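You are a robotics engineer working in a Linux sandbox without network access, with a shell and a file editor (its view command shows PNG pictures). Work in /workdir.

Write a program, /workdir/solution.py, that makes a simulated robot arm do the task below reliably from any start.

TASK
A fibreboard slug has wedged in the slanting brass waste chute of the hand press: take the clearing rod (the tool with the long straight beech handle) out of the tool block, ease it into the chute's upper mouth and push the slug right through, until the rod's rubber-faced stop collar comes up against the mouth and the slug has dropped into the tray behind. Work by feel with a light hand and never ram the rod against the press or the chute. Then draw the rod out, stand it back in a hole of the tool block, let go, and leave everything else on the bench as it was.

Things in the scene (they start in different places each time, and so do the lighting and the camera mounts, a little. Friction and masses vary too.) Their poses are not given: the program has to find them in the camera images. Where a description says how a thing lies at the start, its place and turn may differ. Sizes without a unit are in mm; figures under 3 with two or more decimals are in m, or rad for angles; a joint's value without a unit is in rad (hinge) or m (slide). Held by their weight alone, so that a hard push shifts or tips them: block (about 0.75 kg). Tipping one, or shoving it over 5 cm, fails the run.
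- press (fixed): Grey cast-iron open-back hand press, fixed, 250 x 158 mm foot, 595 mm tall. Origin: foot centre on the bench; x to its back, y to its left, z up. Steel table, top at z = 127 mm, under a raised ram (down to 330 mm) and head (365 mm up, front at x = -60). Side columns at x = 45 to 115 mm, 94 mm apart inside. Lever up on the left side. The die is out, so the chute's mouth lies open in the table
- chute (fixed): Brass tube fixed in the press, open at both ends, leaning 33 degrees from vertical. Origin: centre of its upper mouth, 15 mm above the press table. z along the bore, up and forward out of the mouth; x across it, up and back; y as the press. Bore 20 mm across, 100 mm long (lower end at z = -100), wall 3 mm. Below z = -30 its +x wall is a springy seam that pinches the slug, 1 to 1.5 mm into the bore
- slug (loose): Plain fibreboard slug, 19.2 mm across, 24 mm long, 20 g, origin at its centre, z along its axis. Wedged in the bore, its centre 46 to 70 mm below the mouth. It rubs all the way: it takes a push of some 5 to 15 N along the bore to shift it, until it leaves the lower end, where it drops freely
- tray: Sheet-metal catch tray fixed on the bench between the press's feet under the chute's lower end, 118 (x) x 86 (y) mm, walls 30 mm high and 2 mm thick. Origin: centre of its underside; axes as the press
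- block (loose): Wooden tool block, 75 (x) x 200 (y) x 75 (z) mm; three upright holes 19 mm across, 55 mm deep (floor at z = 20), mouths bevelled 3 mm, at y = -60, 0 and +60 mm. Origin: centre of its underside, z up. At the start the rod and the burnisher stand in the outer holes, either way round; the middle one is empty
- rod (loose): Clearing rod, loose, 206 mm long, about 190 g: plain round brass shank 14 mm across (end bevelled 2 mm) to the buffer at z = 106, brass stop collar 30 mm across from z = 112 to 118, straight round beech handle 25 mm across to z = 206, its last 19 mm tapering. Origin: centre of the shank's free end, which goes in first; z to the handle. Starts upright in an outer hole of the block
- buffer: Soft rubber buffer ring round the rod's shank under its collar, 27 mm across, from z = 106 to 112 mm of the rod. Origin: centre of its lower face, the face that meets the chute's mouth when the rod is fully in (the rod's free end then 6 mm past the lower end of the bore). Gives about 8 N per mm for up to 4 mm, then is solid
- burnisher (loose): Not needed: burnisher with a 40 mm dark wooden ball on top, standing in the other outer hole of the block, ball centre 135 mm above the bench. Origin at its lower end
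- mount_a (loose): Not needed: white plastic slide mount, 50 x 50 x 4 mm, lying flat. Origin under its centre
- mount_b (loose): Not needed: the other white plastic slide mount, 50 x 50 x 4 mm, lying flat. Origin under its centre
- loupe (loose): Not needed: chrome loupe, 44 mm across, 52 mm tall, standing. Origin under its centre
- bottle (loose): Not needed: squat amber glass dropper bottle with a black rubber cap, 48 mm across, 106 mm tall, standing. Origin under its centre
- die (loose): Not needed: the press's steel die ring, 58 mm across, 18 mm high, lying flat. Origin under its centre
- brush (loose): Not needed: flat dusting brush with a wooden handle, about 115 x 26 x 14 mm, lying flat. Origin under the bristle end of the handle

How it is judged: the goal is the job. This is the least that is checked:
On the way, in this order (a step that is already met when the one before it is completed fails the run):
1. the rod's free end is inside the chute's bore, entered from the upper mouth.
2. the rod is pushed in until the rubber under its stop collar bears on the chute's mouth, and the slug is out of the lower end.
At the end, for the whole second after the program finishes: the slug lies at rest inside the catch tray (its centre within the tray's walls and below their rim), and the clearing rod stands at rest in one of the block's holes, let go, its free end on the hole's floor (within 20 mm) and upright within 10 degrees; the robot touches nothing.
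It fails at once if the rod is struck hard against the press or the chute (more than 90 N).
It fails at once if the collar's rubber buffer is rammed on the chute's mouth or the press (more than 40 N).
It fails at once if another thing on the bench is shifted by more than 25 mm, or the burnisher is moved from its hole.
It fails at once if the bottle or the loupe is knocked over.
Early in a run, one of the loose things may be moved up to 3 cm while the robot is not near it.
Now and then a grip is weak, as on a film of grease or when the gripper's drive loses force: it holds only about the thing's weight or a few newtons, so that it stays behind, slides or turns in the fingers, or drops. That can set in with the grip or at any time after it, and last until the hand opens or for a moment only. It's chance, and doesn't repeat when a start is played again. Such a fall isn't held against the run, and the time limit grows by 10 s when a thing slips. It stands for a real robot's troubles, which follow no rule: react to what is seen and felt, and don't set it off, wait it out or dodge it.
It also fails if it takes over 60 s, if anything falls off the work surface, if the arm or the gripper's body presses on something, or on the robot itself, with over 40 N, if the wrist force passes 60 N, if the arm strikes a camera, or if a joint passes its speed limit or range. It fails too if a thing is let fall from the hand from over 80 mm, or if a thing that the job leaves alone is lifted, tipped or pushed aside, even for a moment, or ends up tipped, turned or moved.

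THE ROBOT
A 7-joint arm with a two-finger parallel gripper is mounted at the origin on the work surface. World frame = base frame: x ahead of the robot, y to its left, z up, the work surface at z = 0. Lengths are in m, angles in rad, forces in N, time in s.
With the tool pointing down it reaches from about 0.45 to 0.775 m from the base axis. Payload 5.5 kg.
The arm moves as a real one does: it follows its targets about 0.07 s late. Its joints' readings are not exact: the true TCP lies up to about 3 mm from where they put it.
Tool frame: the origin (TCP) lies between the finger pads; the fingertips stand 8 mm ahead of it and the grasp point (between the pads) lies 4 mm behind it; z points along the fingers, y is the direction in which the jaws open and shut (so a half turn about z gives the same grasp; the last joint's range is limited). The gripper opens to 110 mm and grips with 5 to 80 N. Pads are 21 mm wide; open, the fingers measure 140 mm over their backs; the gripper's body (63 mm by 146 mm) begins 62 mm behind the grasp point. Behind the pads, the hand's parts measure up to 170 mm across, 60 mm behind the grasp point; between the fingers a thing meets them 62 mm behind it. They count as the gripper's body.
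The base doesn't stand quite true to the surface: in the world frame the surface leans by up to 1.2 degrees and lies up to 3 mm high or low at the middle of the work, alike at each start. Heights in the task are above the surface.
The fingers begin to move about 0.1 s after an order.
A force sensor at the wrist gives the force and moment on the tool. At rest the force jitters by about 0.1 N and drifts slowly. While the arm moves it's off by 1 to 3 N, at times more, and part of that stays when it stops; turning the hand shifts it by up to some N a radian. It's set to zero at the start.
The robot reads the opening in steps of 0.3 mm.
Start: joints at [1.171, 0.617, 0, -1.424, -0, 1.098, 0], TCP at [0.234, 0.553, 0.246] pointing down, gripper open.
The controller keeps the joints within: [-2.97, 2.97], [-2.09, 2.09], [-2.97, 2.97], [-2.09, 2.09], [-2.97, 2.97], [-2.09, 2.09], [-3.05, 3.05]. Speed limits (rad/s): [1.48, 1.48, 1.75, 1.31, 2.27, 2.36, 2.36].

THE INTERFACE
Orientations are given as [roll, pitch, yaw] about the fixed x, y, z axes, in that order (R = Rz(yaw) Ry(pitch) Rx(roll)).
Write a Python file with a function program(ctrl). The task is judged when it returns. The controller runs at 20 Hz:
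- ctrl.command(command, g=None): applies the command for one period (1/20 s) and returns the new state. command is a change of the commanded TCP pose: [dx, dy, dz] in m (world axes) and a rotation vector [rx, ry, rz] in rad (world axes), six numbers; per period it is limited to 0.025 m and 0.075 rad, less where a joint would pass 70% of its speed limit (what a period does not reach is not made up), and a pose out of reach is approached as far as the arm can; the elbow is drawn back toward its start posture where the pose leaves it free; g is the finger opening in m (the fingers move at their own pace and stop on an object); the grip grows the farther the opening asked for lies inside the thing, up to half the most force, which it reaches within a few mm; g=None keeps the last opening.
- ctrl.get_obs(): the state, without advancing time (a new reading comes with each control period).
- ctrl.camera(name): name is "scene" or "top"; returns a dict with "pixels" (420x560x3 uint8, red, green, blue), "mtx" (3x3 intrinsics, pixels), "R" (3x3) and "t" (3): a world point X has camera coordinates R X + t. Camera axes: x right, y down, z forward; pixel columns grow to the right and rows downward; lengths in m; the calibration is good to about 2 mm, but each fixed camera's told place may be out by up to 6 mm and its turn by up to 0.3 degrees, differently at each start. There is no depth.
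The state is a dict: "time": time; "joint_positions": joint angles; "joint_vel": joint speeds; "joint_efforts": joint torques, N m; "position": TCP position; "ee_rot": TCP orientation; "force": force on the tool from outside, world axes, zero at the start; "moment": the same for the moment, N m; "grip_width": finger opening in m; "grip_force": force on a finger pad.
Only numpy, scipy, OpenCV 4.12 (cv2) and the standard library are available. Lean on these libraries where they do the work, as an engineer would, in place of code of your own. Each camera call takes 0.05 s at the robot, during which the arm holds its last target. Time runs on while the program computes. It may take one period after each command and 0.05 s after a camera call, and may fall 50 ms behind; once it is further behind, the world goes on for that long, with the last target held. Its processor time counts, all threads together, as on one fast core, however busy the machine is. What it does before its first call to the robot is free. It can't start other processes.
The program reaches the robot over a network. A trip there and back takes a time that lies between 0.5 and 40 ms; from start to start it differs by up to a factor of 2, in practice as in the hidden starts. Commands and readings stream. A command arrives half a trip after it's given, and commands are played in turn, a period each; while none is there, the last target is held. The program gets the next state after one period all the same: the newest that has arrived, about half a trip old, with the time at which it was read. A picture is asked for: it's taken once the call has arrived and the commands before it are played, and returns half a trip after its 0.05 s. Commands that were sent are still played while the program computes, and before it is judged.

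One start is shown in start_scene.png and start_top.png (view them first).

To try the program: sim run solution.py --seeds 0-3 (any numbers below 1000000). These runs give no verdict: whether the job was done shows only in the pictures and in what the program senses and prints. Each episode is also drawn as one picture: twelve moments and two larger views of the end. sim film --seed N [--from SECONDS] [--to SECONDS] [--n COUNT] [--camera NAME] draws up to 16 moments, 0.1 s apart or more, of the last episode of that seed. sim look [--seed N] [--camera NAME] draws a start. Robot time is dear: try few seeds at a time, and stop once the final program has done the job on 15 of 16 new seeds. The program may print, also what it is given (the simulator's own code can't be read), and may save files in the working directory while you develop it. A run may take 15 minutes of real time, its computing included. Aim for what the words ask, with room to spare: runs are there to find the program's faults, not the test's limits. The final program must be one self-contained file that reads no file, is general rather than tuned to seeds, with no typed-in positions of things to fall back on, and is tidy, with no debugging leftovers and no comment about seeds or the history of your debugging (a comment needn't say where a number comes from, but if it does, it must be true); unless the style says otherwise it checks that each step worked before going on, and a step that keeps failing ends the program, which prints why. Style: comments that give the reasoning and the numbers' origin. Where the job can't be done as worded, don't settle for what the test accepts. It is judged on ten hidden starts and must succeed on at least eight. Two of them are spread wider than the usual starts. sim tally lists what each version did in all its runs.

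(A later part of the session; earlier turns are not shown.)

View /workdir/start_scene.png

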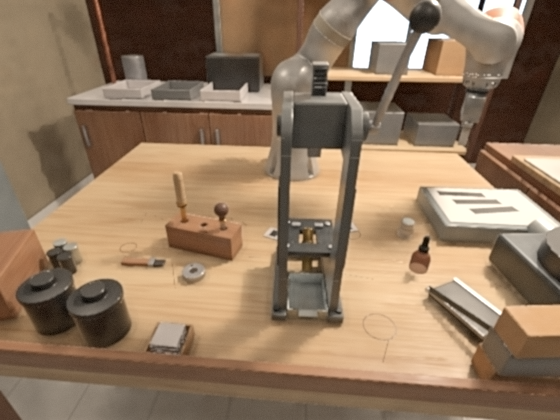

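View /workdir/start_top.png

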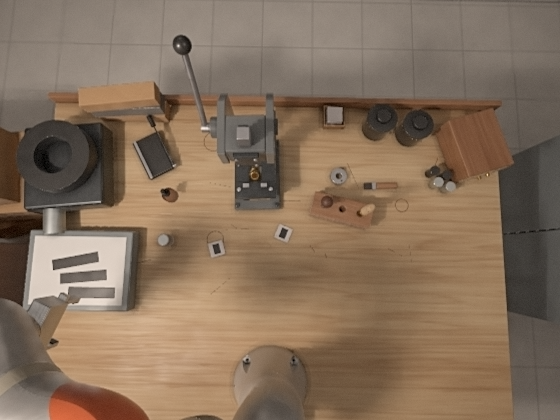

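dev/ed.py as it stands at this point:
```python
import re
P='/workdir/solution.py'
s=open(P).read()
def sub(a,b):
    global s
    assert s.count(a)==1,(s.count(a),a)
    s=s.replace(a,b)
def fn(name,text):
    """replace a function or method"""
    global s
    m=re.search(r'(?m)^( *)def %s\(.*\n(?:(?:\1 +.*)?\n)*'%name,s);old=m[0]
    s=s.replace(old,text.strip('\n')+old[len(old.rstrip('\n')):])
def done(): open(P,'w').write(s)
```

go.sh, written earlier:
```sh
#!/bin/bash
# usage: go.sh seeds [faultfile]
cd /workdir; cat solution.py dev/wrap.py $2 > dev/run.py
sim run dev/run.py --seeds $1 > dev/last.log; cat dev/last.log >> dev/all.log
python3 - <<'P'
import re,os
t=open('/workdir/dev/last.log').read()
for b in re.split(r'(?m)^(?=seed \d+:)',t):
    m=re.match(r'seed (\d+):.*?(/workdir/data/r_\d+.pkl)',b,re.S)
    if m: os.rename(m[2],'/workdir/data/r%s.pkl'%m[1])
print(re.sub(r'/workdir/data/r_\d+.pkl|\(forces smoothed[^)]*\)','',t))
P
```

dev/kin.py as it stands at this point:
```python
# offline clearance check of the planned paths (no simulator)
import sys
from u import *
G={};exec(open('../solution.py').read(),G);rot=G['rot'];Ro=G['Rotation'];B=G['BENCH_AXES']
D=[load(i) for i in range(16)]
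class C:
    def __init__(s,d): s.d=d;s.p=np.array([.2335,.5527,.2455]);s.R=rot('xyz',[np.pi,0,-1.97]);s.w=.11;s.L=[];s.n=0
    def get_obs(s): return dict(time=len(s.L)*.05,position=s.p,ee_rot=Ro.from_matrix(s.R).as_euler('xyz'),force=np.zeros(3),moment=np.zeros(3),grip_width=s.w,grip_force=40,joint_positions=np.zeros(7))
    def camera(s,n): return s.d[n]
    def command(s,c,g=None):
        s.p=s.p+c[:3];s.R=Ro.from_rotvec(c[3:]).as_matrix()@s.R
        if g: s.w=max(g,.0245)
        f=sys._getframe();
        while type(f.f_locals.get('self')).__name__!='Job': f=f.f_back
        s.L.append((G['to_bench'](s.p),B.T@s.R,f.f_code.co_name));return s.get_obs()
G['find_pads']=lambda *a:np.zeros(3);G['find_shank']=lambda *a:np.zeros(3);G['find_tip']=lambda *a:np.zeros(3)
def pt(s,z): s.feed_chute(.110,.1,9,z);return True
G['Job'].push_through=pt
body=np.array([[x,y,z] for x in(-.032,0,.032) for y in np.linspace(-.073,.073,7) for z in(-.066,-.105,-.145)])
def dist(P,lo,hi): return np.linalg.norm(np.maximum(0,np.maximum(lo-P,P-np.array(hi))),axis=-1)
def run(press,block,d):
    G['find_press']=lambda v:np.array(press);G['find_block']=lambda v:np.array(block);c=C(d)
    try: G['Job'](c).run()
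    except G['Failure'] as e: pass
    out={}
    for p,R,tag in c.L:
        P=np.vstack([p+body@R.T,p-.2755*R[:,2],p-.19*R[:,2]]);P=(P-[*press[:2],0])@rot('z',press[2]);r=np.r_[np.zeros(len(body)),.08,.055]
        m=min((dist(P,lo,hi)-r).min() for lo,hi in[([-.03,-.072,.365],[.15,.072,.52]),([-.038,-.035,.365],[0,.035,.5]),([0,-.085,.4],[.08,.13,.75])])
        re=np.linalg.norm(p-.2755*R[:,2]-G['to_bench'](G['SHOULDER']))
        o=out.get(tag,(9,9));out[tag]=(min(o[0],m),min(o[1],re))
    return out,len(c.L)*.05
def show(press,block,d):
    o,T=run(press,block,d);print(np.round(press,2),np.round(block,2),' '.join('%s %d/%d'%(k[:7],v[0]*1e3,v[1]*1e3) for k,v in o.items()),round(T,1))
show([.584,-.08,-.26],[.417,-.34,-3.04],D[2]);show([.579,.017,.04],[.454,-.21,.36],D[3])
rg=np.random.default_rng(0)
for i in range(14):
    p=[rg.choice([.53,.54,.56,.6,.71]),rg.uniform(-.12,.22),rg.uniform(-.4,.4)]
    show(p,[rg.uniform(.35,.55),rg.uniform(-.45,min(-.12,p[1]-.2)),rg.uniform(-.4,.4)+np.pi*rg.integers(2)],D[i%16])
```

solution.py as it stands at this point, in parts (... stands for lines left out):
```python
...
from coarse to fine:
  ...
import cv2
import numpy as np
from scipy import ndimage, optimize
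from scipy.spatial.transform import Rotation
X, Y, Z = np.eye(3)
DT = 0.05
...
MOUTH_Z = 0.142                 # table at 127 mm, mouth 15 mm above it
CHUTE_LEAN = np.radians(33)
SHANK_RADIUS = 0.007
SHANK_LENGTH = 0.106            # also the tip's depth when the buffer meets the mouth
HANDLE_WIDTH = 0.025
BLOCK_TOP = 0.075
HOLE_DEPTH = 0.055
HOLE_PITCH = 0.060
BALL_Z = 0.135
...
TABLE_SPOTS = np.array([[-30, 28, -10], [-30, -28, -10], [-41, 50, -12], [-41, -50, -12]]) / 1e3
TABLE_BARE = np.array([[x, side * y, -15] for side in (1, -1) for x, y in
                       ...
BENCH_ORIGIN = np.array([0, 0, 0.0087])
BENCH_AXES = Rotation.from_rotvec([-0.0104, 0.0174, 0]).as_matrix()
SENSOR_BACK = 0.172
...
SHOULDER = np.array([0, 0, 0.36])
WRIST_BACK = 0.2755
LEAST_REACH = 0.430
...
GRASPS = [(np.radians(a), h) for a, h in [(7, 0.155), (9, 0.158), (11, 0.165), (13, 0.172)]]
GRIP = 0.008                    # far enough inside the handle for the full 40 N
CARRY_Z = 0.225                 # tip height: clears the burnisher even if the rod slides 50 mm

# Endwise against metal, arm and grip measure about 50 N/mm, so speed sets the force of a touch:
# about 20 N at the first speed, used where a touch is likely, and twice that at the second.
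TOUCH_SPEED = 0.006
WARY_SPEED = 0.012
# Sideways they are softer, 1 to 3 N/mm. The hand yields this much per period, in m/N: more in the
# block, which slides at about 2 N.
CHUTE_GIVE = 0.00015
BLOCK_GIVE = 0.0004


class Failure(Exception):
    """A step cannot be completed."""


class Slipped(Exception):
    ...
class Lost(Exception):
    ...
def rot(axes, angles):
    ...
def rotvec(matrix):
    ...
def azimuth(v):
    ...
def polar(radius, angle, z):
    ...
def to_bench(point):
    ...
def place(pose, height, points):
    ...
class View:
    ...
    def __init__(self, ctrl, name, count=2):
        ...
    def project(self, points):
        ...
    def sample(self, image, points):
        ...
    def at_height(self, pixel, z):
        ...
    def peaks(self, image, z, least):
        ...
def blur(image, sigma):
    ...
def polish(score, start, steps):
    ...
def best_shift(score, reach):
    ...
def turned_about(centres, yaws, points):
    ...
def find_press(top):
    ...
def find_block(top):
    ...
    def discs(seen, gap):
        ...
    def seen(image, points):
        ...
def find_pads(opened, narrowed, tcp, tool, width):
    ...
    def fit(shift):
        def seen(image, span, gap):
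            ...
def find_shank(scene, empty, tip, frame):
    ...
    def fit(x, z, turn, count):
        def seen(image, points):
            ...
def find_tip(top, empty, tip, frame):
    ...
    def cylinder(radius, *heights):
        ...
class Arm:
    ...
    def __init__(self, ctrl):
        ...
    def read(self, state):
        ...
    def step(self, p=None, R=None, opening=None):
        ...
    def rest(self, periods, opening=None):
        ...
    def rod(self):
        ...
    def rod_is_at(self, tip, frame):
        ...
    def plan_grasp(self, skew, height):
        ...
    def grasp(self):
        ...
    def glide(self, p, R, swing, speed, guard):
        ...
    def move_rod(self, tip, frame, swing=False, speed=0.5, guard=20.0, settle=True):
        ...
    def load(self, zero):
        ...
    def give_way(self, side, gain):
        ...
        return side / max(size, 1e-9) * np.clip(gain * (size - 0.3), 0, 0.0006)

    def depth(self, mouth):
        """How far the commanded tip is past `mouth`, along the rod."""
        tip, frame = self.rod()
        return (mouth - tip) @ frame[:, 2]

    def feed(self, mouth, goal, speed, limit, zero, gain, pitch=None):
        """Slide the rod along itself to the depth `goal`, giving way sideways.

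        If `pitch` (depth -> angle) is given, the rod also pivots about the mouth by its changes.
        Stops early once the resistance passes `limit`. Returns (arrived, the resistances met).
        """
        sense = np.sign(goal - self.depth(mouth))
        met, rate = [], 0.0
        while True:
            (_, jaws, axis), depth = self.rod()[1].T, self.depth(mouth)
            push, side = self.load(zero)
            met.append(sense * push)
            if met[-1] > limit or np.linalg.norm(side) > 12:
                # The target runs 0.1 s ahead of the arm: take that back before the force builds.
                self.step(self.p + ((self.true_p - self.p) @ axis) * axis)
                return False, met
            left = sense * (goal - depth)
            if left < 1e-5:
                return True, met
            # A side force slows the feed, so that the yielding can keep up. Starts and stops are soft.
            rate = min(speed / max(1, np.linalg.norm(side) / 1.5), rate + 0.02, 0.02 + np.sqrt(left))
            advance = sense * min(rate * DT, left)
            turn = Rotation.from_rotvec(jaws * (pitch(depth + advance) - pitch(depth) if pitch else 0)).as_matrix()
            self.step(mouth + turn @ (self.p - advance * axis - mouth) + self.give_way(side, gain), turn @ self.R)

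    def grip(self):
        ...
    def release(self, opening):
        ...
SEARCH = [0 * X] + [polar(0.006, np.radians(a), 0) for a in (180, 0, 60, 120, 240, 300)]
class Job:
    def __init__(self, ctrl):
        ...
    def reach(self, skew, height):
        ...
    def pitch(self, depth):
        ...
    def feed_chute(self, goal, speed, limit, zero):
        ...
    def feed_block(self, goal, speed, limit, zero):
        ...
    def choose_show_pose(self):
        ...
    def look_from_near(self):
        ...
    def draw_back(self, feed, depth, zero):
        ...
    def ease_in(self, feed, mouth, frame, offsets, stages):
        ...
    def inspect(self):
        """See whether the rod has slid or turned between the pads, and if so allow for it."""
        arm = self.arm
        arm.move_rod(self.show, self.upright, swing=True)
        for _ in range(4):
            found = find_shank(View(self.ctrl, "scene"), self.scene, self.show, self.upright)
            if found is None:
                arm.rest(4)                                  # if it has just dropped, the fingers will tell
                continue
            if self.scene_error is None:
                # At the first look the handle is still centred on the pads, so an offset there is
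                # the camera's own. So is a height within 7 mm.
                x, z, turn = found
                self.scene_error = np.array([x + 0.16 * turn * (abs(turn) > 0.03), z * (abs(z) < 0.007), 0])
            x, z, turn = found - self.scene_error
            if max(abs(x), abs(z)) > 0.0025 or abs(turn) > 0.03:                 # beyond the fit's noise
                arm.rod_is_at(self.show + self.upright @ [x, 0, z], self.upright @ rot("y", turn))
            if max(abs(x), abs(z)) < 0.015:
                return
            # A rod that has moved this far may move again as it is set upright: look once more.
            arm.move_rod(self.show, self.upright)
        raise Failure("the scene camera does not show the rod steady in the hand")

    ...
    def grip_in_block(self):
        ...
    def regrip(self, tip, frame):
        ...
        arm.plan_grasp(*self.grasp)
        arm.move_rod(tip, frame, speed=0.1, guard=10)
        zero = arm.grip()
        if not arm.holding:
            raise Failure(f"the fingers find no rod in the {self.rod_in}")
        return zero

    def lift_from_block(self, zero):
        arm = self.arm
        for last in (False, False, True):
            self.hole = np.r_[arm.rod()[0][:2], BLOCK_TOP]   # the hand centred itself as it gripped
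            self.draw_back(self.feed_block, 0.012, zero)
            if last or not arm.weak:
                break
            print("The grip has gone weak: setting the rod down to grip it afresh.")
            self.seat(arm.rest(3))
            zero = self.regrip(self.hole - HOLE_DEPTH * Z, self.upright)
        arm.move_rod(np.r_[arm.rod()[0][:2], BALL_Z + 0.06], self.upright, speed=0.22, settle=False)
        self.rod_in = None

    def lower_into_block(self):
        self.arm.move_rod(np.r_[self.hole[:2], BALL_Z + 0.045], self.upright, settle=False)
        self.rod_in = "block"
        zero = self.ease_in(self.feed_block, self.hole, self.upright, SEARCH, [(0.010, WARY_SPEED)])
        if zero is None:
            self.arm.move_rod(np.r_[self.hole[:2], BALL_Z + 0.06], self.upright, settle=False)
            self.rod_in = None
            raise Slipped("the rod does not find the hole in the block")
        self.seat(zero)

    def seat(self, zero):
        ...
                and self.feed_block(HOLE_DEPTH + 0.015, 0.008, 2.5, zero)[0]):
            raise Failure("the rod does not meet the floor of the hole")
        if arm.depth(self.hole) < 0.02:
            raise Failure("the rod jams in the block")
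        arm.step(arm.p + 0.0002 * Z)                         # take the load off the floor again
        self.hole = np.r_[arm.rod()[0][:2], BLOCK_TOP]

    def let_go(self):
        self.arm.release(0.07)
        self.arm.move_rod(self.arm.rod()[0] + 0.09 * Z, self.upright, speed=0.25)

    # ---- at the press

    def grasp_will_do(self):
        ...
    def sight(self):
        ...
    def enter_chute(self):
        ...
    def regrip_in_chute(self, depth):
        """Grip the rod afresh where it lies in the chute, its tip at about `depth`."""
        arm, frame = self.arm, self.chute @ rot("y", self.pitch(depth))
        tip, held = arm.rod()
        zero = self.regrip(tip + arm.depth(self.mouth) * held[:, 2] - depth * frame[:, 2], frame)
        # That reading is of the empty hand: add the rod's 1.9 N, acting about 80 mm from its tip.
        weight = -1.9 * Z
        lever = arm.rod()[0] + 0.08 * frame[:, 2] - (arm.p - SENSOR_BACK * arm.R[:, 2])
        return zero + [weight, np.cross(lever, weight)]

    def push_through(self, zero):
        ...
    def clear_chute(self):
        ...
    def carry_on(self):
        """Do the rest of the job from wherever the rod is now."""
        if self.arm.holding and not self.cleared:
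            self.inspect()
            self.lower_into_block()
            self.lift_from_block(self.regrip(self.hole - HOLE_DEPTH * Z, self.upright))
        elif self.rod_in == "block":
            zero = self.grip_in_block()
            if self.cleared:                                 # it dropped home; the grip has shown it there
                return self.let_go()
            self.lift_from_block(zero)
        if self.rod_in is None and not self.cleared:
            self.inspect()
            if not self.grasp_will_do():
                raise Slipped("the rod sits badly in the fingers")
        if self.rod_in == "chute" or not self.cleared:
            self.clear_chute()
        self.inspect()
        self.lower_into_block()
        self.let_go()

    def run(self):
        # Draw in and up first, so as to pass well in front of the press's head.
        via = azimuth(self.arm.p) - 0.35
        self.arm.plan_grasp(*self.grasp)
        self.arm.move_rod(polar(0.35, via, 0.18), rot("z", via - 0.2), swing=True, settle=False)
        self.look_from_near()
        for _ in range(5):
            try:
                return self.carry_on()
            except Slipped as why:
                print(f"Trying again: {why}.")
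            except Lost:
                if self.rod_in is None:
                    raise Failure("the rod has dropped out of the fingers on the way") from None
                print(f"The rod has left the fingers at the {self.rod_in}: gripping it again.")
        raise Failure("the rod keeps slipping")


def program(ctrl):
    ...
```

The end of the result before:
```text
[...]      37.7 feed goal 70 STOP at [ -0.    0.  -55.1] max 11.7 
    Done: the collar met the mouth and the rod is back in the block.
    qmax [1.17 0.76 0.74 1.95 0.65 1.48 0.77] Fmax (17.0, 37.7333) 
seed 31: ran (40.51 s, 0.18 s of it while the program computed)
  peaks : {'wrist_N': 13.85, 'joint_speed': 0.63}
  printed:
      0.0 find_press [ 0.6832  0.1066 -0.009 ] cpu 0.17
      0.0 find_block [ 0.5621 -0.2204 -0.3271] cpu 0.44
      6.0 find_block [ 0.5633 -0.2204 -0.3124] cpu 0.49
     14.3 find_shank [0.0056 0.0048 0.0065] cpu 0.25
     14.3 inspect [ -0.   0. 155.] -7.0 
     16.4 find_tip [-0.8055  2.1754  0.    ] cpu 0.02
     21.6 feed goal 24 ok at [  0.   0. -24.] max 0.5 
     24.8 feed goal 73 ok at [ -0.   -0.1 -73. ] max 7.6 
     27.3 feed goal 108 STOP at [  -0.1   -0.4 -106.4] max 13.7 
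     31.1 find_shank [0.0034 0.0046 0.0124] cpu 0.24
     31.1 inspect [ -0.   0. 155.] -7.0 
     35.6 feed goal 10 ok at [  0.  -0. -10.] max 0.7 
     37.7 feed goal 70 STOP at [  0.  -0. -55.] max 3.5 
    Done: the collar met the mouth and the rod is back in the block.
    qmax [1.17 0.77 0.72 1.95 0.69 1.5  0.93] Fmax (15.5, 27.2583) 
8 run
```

```bash
cd /workdir/dev; python3 - <<'E'
from ed import *
sub('''                # the camera's own. So is a height within 7 mm.
                x, z, turn = found
                self.scene_error = np.array([x + 0.16 * turn * (abs(turn) > 0.03), z * (abs(z) < 0.007), 0])
''','''                # the camera's own. A rod that hasn't slid looks 8 mm low to 5 mm high, 3 mm low on average.
                x, z, turn = found
                self.scene_error = np.array([x + 0.16 * turn * (abs(turn) > 0.03),
                                             np.clip(z, -0.008, 0.005) if z > -0.012 else -0.003, 0])
''')
sub('''polar(0.35, via, 0.18), rot("z", via - 0.2), swing=True, settle=False)''','''tip, rot("z", via - 0.2), swing=True, settle=False)''')
sub('''        self.arm.plan_grasp(*self.grasp)
        self.arm.move_rod(tip''','''        tip = polar(0.36 - WRIST_BACK * np.sin(self.grasp[0]), via, 0.19)
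        self.arm.plan_grasp(*self.grasp)
        self.arm.move_rod(tip''')
done()
E
python3 kin.py | cut -c1-75 | sed -n 5,8p
cat > fault.py <<'E'
# test-only faults, chosen by which start this is
CASES={0.6304:'stay_block',0.6315:'stay_chute',0.6747:'weak_push',0.6268:'turn_brief',0.5559:'weak_from_sight',0.6532:'drop_over_hole',0.6832:'weak_from_withdraw',0.626:'turn_at_entry'}
def FAULT(s,g):
    j=s.job;t=s.o['time'];T=s.t0
    if not hasattr(s,'case'): s.case=CASES[min(CASES,key=lambda x:abs(x-j.press[0]))];print('CASE',s.case);s.on=None;s.off=False;s.gw=.0243
    if s.off or g is None: return g
    c=s.case
    trig={'stay_block':lambda:'lift_from_block' in T,'stay_chute':lambda:j.cleared and j.arm.depth(j.mouth)<.1,'weak_push':lambda:'push_through' in T,
      'turn_brief':lambda:'sight' in T and t>T['sight'][0]+1.0,'weak_from_sight':lambda:'sight' in T,'drop_over_hole':lambda:j.cleared and j.rod_in=='block' and j.arm.depth(j.hole)>.002,
      'weak_from_withdraw':lambda:j.cleared and j.arm.depth(j.mouth)<.08,'turn_at_entry':lambda:'ease_in' in T and t>T['ease_in'][0]+.9}[c]
    if s.on is None:
        if not trig(): return g
        s.on=t;s.p0=j.arm.p;print('fault on',t)
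    if g>.02 or (c.startswith('turn') and t>s.on+.7): s.off=True;print('fault off',t,s.o['grip_force']);return g
    if c.startswith('stay'):
        s.mask=True
        return .0256 if np.linalg.norm(j.arm.true_p-s.p0)<.065 else g
    if c=='drop_over_hole': return .027 if t<s.on+.4 else g
    if t>s.on+.15: s.gw+=(s.o['grip_force']-2.2)/17000*.25
    return s.gw
E
./go.sh 24-31 dev/fault.py | grep -vE "drawn|find_press|find_block"
```

```text
[ 0.54 -0.11  0.18] [ 0.39 -0.33  3.17] run 274/454 look_fr 58/452 grip_in 
[ 0.53  0.02 -0.38] [ 0.37 -0.27  0.12] run 246/454 look_fr 38/451 grip_in 
[0.54 0.01 0.4 ] [ 0.55 -0.27  3.26] run 188/454 look_fr 55/450 grip_in 124
[ 0.71  0.01 -0.29] [ 0.49 -0.31  2.99] run 409/449 look_fr 204/447 grip_in
seed 24: ran (21.17 s, 0.2 s of it while the program computed)
  peaks : {'wrist_N': 4.37, 'joint_speed': 0.7}
  printed:
    CASE turn_at_entry
     15.7 find_shank [-0.0022 -0.008   0.0311] cpu 0.32
     15.7 inspect [  0.2  -0.  155.1] -5.2 
     17.9 find_tip [5.0416 3.8572 0.    ] cpu 0.02
    fault on 18.8333
    fault off 19.5833 0.0
    Stopped: the rod has dropped out of the fingers on the way.
    qmax [1.17 0.89 0.76 1.99 0.61 1.57 0.77] Fmax (5.8, 7.7583) 
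seed 25: ran (16.55 s, 0.2 s of it while the program computed)
  peaks : {'wrist_N': 7.86, 'joint_speed': 0.56}
  printed:
    CASE stay_block
    fault on 10.7083
    The grip has gone weak: setting the rod down to grip it afresh.
    Stopped: the rod does not meet the floor of the hole.
    qmax [1.17 0.62 0.81 1.99 0.66 1.51 0.73] Fmax (3.2, 7.7083) 
seed 26: ran (45.87 s, 0.18 s of it while the program computed)
  peaks : {'wrist_N': 12.06, 'joint_speed': 0.58}
  printed:
    CASE stay_chute
     14.3 find_shank [-0.0031 -0.0068  0.0174] cpu 0.22
     14.3 inspect [ -0.   0. 155.] -7.0 
     16.6 find_tip [-14.0379  -2.5826   0.    ] cpu 0.02
     17.3 find_tip [-5.1781 -0.8751  0.    ] cpu 0.02
     22.4 feed goal 24 ok at [  0.   0. -24.] max 0.5 
     25.6 feed goal 71 ok at [  0.  -0. -71.] max 7.2 
     27.8 feed goal 107 STOP at [   0.3   -0.  -105.4] max 12.3 
    fault on 27.925
    The rod has left the fingers at the chute: gripping it again.
    fault off 29.075 0.0
     36.6 find_shank [-0.0121 -0.0072  0.0098] cpu 0.28
     36.6 inspect [  7.4   0.  155.5] -6.4 
     40.9 feed goal 10 ok at [ -0.   0. -10.] max 0.6 
     43.0 feed goal 70 STOP at [ -0.    0.  -55.4] max 4.4 
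    Done: the collar met the mouth and the rod is back in the block.
    qmax [1.17 0.69 0.82 2.01 0.71 1.48 0.9 ] Fmax (12.5, 27.825) 
seed 27: ran (33.72 s, 0.19 s of it while the program computed)
  peaks : {'wrist_N': 4.61, 'joint_speed': 0.7}
  printed:
    CASE weak_push
     13.8 find_shank [-0.0007 -0.0078 -0.0038] cpu 0.33
     13.8 inspect [ -0.   0. 155.] -7.0 
     16.6 find_tip [-2.3131  2.1838  0.    ] cpu 0.03
     21.8 feed goal 24 ok at [  0.   0. -24.] max 0.4 
    fault on 21.775
     25.8 feed goal 72 ok at [  7.4   0.1 -72. ] max 2.0 
     26.0 feed goal 75 ok at [  7.9   0.1 -75. ] max 1.8 
    The grip has given way: gripping the rod afresh in the chute.
    fault off 30.025 0.0
    Stopped: the fingers find no rod in the chute.
    qmax [1.17 0.64 0.78 1.99 0.63 1.6  0.61] Fmax (6.9, 14.2833) 
seed 28: ran (17.48 s, 0.26 s of it while the program computed)
  peaks : {'wrist_N': 4.51, 'joint_speed': 0.54}
  printed:
    CASE turn_brief
     14.0 find_shank [-0.003  -0.0034 -0.0005] cpu 0.25
     14.0 inspect [ -0.   0. 155.] -7.0 
    fault on 15.05
    fault off 15.8 0.0
     15.9 find_tip None cpu 0.02
    Trying again: the rod has turned in the fingers.
    Stopped: the rod has dropped out of the fingers on the way.
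    qmax [1.17 0.68 0.8  2.   0.74 1.48 0.92] Fmax (5.0, 14.6) 
seed 29: ran (21.12 s, 0.2 s of it while the program computed)
  peaks : {'wrist_N': 3.84, 'joint_speed': 0.55}
  printed:
    CASE weak_from_sight
     14.3 find_shank [ 0.0023 -0.0055  0.0183] cpu 0.23
     14.3 inspect [ -0.   0. 172.] -13.0 
    fault on 14.325
     16.3 find_tip None cpu 0.02
    Trying again: the rod has turned in the fingers.
     18.4 find_shank None cpu 0.18
     18.7 find_shank None cpu 0.23
     19.1 find_shank None cpu 0.26
     19.4 find_shank None cpu 0.20
    Stopped: the scene camera does not show the rod steady in the hand.
    qmax [1.17 0.67 0.81 2.02 0.63 1.53 0.7 ] Fmax (8.3, 14.7917) 
seed 30: stopped at 60.00 s: out of time (60.0 s, 0.2 s of it while the program computed)
  peaks : {'wrist_N': 23.52, 'joint_speed': 0.62}
  printed:
    CASE drop_over_hole
     14.5 find_shank [-0.0011 -0.0041  0.0091] cpu 0.26
     14.5 inspect [ -0.   0. 155.] -7.0 
     16.6 find_tip [-0.7115  0.7333  0.    ] cpu 0.02
     21.8 feed goal 24 ok at [  0.  -0. -24.] max 0.5 
     25.3 feed goal 72 ok at [  0.  -0. -72.] max 5.6 
     27.7 feed goal 110 STOP at [  -0.1    0.2 -107.9] max 13.0 
     31.5 find_shank [-0.0015 -0.0041  0.0079] cpu 0.23
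     31.5 inspect [ -0.   0. 155.] -7.0 
    fault on 35.0917
     35.7 feed goal 10 STOP at [-0.   0.  -7.8] max 17.7 
     37.8 feed goal 10 STOP at [-6.  -0.  -7.9] max 16.8 
     40.0 feed goal 10 STOP at [ 6.   0.  -7.9] max 16.8 
     42.1 feed goal 10 STOP at [ 3.   5.2 -7.8] max 17.8 
     44.2 feed goal 10 STOP at [-3.   5.2 -7.8] max 17.8 
     46.3 feed goal 10 STOP at [-3.  -5.2 -7.8] max 17.5 
     48.4 feed goal 10 STOP at [ 3.  -5.2 -7.8] max 16.7 
    Trying again: the rod does not find the hole in the block.
     52.1 find_shank [-0.0016 -0.0505  0.0087] cpu 0.20
     53.0 find_shank [-0.0017 -0.0041  0.0048] cpu 0.25
     53.0 inspect [ -1.3   0.  201.4] -6.5 
     57.3 feed goal 10 ok at [ -0.   0. -10.] max 0.7 
     59.3 feed goal 70 STOP at [ -0.    0.  -54.1] max 6.7 
    fault off 59.3083 40.000522993505
    qmax [1.17 0.76 0.77 1.99 0.66 1.52 0.8 ] Fmax (26.0, 44.1917) 
seed 31: ran (34.04 s, 0.17 s of it while the program computed)
  peaks : {'wrist_N': 14.05, 'joint_speed': 0.63}
  printed:
    CASE weak_from_withdraw
     14.4 find_shank [0.0056 0.0047 0.0052] cpu 0.19
     14.4 inspect [ -0.   0. 155.] -7.0 
     16.6 find_tip [2.2425 0.8273 0.    ] cpu 0.02
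     21.7 feed goal 24 ok at [  0.   0. -24.] max 0.3 
     24.9 feed goal 73 ok at [ -0.  -0. -73.] max 7.4 
     27.4 feed goal 108 STOP at [   0.    -0.4 -106.3] max 13.5 
    fault on 27.7417
     31.2 find_shank None cpu 0.26
     31.6 find_shank None cpu 0.26
     32.0 find_shank None cpu 0.24
     32.3 find_shank None cpu 0.28
    Stopped: the scene camera does not show the rod steady in the hand.
    qmax [1.17 0.77 0.79 1.99 0.71 1.52 0.93] Fmax (15.8, 27.3917) 
8 run
```

```bash
cd /workdir/dev; python3 - <<'E'
from ed import *
sub('''# Sideways they are softer, 1 to 3 N/mm. The hand yields this much per period, in m/N: more in the
# block, which slides at about 2 N.
CHUTE_GIVE = 0.00015
BLOCK_GIVE = 0.0004
''','''# Sideways they are softer, 1 to 3 N/mm. The hand yields by (m per N each period, beyond so many N).
# In the chute it ignores the 0.7 N of the rod lying on the wall. The block slides at about 2 N.
CHUTE_GIVE = (0.0002, 0.8)
BLOCK_GIVE = (0.0004, 0.3)
''')
fn('give_way','''
    @staticmethod
    def give_way(side, give):
        """One period's step of yielding to a side force, at most 0.6 mm."""
        size, (gain, slack) = np.linalg.norm(side), give
        return side / max(size, slack) * np.clip(gain * (size - slack), 0, 0.0006)
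''')
sub("zero, gain, pitch=None","zero, give, pitch=None");sub("self.give_way(side, gain)","self.give_way(side, give)")
fn('lift_from_block','''
    def lift_from_block(self, zero):
        arm = self.arm
        for last in (False, False, True):
            self.hole = np.r_[arm.rod()[0][:2], BLOCK_TOP]   # the hand centred itself as it gripped
            self.draw_back(self.feed_block, HOLE_DEPTH - 0.012, zero)
            if last or not arm.weak:
                break
            print("The grip has gone weak: setting the rod down to grip it afresh.")
            self.feed_block(HOLE_DEPTH, WARY_SPEED, 2, zero)
            zero = self.regrip(self.hole - HOLE_DEPTH * Z, self.upright)
        self.draw_back(self.feed_block, 0, zero)
        arm.move_rod(np.r_[arm.rod()[0][:2], BALL_Z + 0.06], self.upright, speed=0.22, settle=False)
        self.rod_in = None
''')
fn('lower_into_block','''
    def stand_in_block(self):
        """Carry the rod to its hole and lower it until it is felt to stand on the floor."""
        arm, above = self.arm, np.r_[self.hole[:2], BALL_Z + 0.045]              # 25 mm over the burnisher
        # After three misses the rod has more likely slipped, so look again before searching on.
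        for offsets in (SEARCH[:3], SEARCH):
            self.inspect()
            arm.move_rod(above, self.upright, settle=False)
            self.rod_in = "block"
            zero = self.ease_in(self.feed_block, self.hole, self.upright, offsets, [(0.010, WARY_SPEED)])
            if zero is not None:
                break
            arm.move_rod(above, self.upright, speed=0.22, settle=False)
            self.rod_in = None
        else:
            raise Failure("the rod does not find the hole in the block")
        if (self.feed_block(HOLE_DEPTH - 0.009, 0.03, 5, zero)[0]
                and self.feed_block(HOLE_DEPTH + 0.02, 0.008, 2.5, zero)[0]):
            raise Failure("the rod does not meet the floor of the hole")
        arm.step(arm.p + 0.0002 * Z)                         # take the load off the floor again
        self.hole = np.r_[arm.rod()[0][:2], BLOCK_TOP]
''')
import ed,re
i=ed.s.index("    def seat(");j=ed.s.index("    def let_go");ed.s=ed.s[:i]+ed.s[j:]
sub("            self.inspect()\n            self.lower_into_block()","            self.stand_in_block()")
sub("        self.inspect()\n        self.lower_into_block()","        self.stand_in_block()")
sub('''        tip, held = arm.rod()
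        zero = self.regrip(tip + arm.depth(self.mouth) * held[:, 2] - depth * frame[:, 2], frame)
''','''        zero = self.regrip(self.mouth - frame @ [0.003, 0, depth], frame)        # it lies on the lower wall
''')
done()
s=open('fault.py').read()
s=s.replace("    if t>s.on+.15: s.gw+=(s.o['grip_force']-2.2)/17000*.25\n","    if t>s.on+.3: s.gw+=(s.o['grip_force']-2.5)/17000*.13\n    s.z=getattr(s,'z',0)+1 if s.o['grip_force']<.05 else 0\n    if s.z>4: s.off=True\n").replace("s.gw=.0243","s.gw=.0242").replace("s.on+.7","s.on+1.4").replace("T['ease_in'][0]+.9","T['ease_in'][0]+.2")
open('fault.py','w').write(s)
E
./go.sh 24,25,27,29,31 dev/fault.py | grep -vE "find_press|find_block"
```

```text
seed 24: stopped at 60.00 s: out of time (60.0 s, 0.17 s of it while the program computed)
  peaks : {'wrist_N': 13.57, 'joint_speed': 0.7}
  printed:
    CASE turn_at_entry
     15.9 find_shank [-0.0015 -0.0079  0.0251] cpu 0.16
     15.9 inspect [ -0.   0. 155.] -7.0 
     18.0 find_tip [0.6385 3.6589 0.    ] cpu 0.01
    fault on 18.2583
    fault off 19.6583 2.3792849108576775
     19.8 feed goal -5 STOP at [0.  0.  8.3] max 3.3 
     21.4 find_tip None cpu 0.02
    Trying again: the rod has turned in the fingers.
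     23.5 find_shank [-0.0595  0.0095  0.3907] cpu 0.16
     24.6 find_shank [-0.0014 -0.009   0.0043] cpu 0.15
     24.6 inspect [  1.2  -0.  149.3] 15.4 
     29.3 feed goal 10 ok at [  0.   0. -10.] max 0.5 
     31.5 feed goal 75 STOP at [  0.   0. -52.] max 8.2 
     39.2 find_shank [ 0.0004 -0.0057  0.0196] cpu 0.22
     39.2 inspect [ -0.   0. 155.] -7.0 
     41.3 find_tip [1.353  4.4172 0.    ] cpu 0.01
     46.4 feed goal 24 ok at [  0.   0. -24.] max 0.6 
     49.7 feed goal 73 ok at [  0.   0. -73.] max 7.1 
     52.2 feed goal 109 STOP at [   0.     0.  -107.7] max 13.3 
     56.0 find_shank [ 0.0001 -0.0058  0.0186] cpu 0.16
     56.0 inspect [ -0.   0. 155.] -7.0 
    qmax [1.17 0.89 0.76 2.03 0.61 1.57 1.04] Fmax (13.9, 52.1833) 
seed 25: ran (42.25 s, 0.14 s of it while the program computed)
  peaks : {'wrist_N': 19.62, 'joint_speed': 0.56}
  printed:
    CASE stay_block
    fault on 10.65
    The grip has gone weak: setting the rod down to grip it afresh.
    fault off 11.9 0.009048517677001655
     17.1 find_shank [-0.0003 -0.0081  0.0131] cpu 0.18
     17.1 inspect [ -0.   0. 155.] -7.0 
     19.2 find_tip [-2.967   0.7811  0.    ] cpu 0.02
     24.3 feed goal 24 ok at [  0.   0. -24.] max 0.4 
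     27.3 feed goal 72 ok at [  0.   0. -72.] max 7.6 
     29.6 feed goal 106 STOP at [  -0.    -0.2 -105.1] max 14.9 
     33.4 find_shank [-0.0027 -0.0081  0.0298] cpu 0.27
     33.4 inspect [ -0.   0. 155.] -7.0 
     37.3 feed goal 10 ok at [  0.3  -0.2 -10. ] max 0.7 
     39.4 feed goal 75 STOP at [  0.3  -0.2 -51.9] max 13.8 
    Done: the collar met the mouth and the rod is back in the block.
    qmax [1.17 0.62 0.81 1.99 0.66 1.51 0.78] Fmax (22.1, 39.4083) 
seed 27: ran (44.77 s, 0.16 s of it while the program computed)
  peaks : {'wrist_N': 17.77, 'joint_speed': 0.7}
  printed:
    CASE weak_push
     13.9 find_shank [ 0.0001 -0.0077 -0.0149] cpu 0.14
     13.9 inspect [ -0.   0. 155.] -7.0 
     16.8 find_tip [-0.7891  1.4687  0.    ] cpu 0.02
     21.9 feed goal 24 ok at [  0.   0. -24.] max 0.6 
    fault on 21.9417
     25.2 feed goal 71 ok at [  0.   0. -71.] max 6.0 
    The grip has given way: gripping the rod afresh in the chute.
    fault off 28.4417 2.502307891845703
     31.1 feed goal 106 STOP at [  -2.9   -0.7 -103.4] max 12.7 
     35.5 find_shank [-0.0006 -0.0101 -0.0167] cpu 0.23
     35.5 inspect [ -0.   0. 155.] -7.0 
     39.6 feed goal 10 ok at [  0.   0. -10.] max 0.5 
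     41.9 feed goal 75 STOP at [  0.   0. -53.] max 13.6 
    Done: the collar met the mouth and the rod is back in the block.
    qmax [1.17 0.63 0.78 1.99 0.63 1.6  0.61] Fmax (20.3, 41.925) 
seed 29: ran (57.36 s, 0.18 s of it while the program computed)
  peaks : {'wrist_N': 15.77, 'joint_speed': 0.57}
  printed:
    CASE weak_from_sight
     14.5 find_shank [ 0.0022 -0.0054  0.0184] cpu 0.23
     14.5 inspect [ -0.   0. 172.] -13.0 
    fault on 14.5083
     16.5 find_tip None cpu 0.01
    Trying again: the rod has turned in the fingers.
     18.5 find_shank [-0.0007 -0.0116  0.0208] cpu 0.20
     18.5 inspect [ -0.7  -0.  178.1] -11.8 
     22.8 feed goal 10 ok at [  0.  -0. -10.] max 0.4 
     25.3 feed goal 75 STOP at [  0.   -0.  -55.3] max 2.7 
    fault off 25.35 2.514864094555378
     31.2 find_shank [ 0.0023 -0.0054 -0.0104] cpu 0.20
     31.2 inspect [ -0.   0. 172.] -13.0 
     33.3 find_tip [-2.8049  2.1698  0.    ] cpu 0.02
     38.3 feed goal 24 ok at [ -0.  -0. -24.] max 0.7 
     41.5 feed goal 75 ok at [ -0.  -0. -75.] max 8.2 
     44.0 feed goal 110 STOP at [  -0.    -0.  -108.4] max 14.2 
     47.7 find_shank [ 0.0024 -0.0056 -0.0156] cpu 0.25
     47.7 inspect [ -0.   0. 172.] -13.0 
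     52.0 feed goal 10 ok at [  0.9   0.  -10. ] max 0.6 
     54.5 feed goal 75 STOP at [  1.   -0.  -55.2] max 12.6 
    Done: the collar met the mouth and the rod is back in the block.
    qmax [1.17 0.67 0.81 2.04 0.63 1.53 0.71] Fmax (19.6, 54.525) 
seed 31: ran (42.6 s, 0.21 s of it while the program computed)
  peaks : {'wrist_N': 13.85, 'joint_speed': 0.63}
  printed:
    CASE weak_from_withdraw
     14.7 find_shank [0.0057 0.0047 0.0049] cpu 0.24
     14.7 inspect [ -0.   0. 155.] -7.0 
     16.8 find_tip [1.4715 1.5322 0.    ] cpu 0.02
     21.9 feed goal 24 ok at [  0.   0. -24.] max 0.5 
     25.2 feed goal 73 ok at [  0.   0. -73.] max 7.1 
     27.6 feed goal 108 STOP at [  -0.    -0.  -106.4] max 13.6 
    fault on 27.9833
     31.5 find_shank [-0.0301  0.0007  0.2223] cpu 0.26
     32.4 find_shank [ 0.0046  0.0051 -0.0039] cpu 0.28
     32.4 inspect [ -0.2   0.  163. ] 5.7 
     36.8 feed goal 10 ok at [  0.  -0. -10.] max 0.3 
     39.8 feed goal 75 STOP at [  0.   -0.1 -58.4] max 7.7 
    fault off 39.8167 2.563069984316826
    Done: the collar met the mouth and the rod is back in the block.
    qmax [1.17 0.77 0.79 1.99 0.71 1.52 1.13] Fmax (15.7, 27.6333) 
seed 24 drawn, picture: /workdir/pics/film_81_24.png
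seed 25 drawn, picture: /workdir/pics/film_81_25.png
seed 27 drawn, picture: /workdir/pics/film_81_27.png
seed 29 drawn, picture: /workdir/pics/film_81_29.png
seed 31 drawn, picture: /workdir/pics/film_81_31.png
5 run
```

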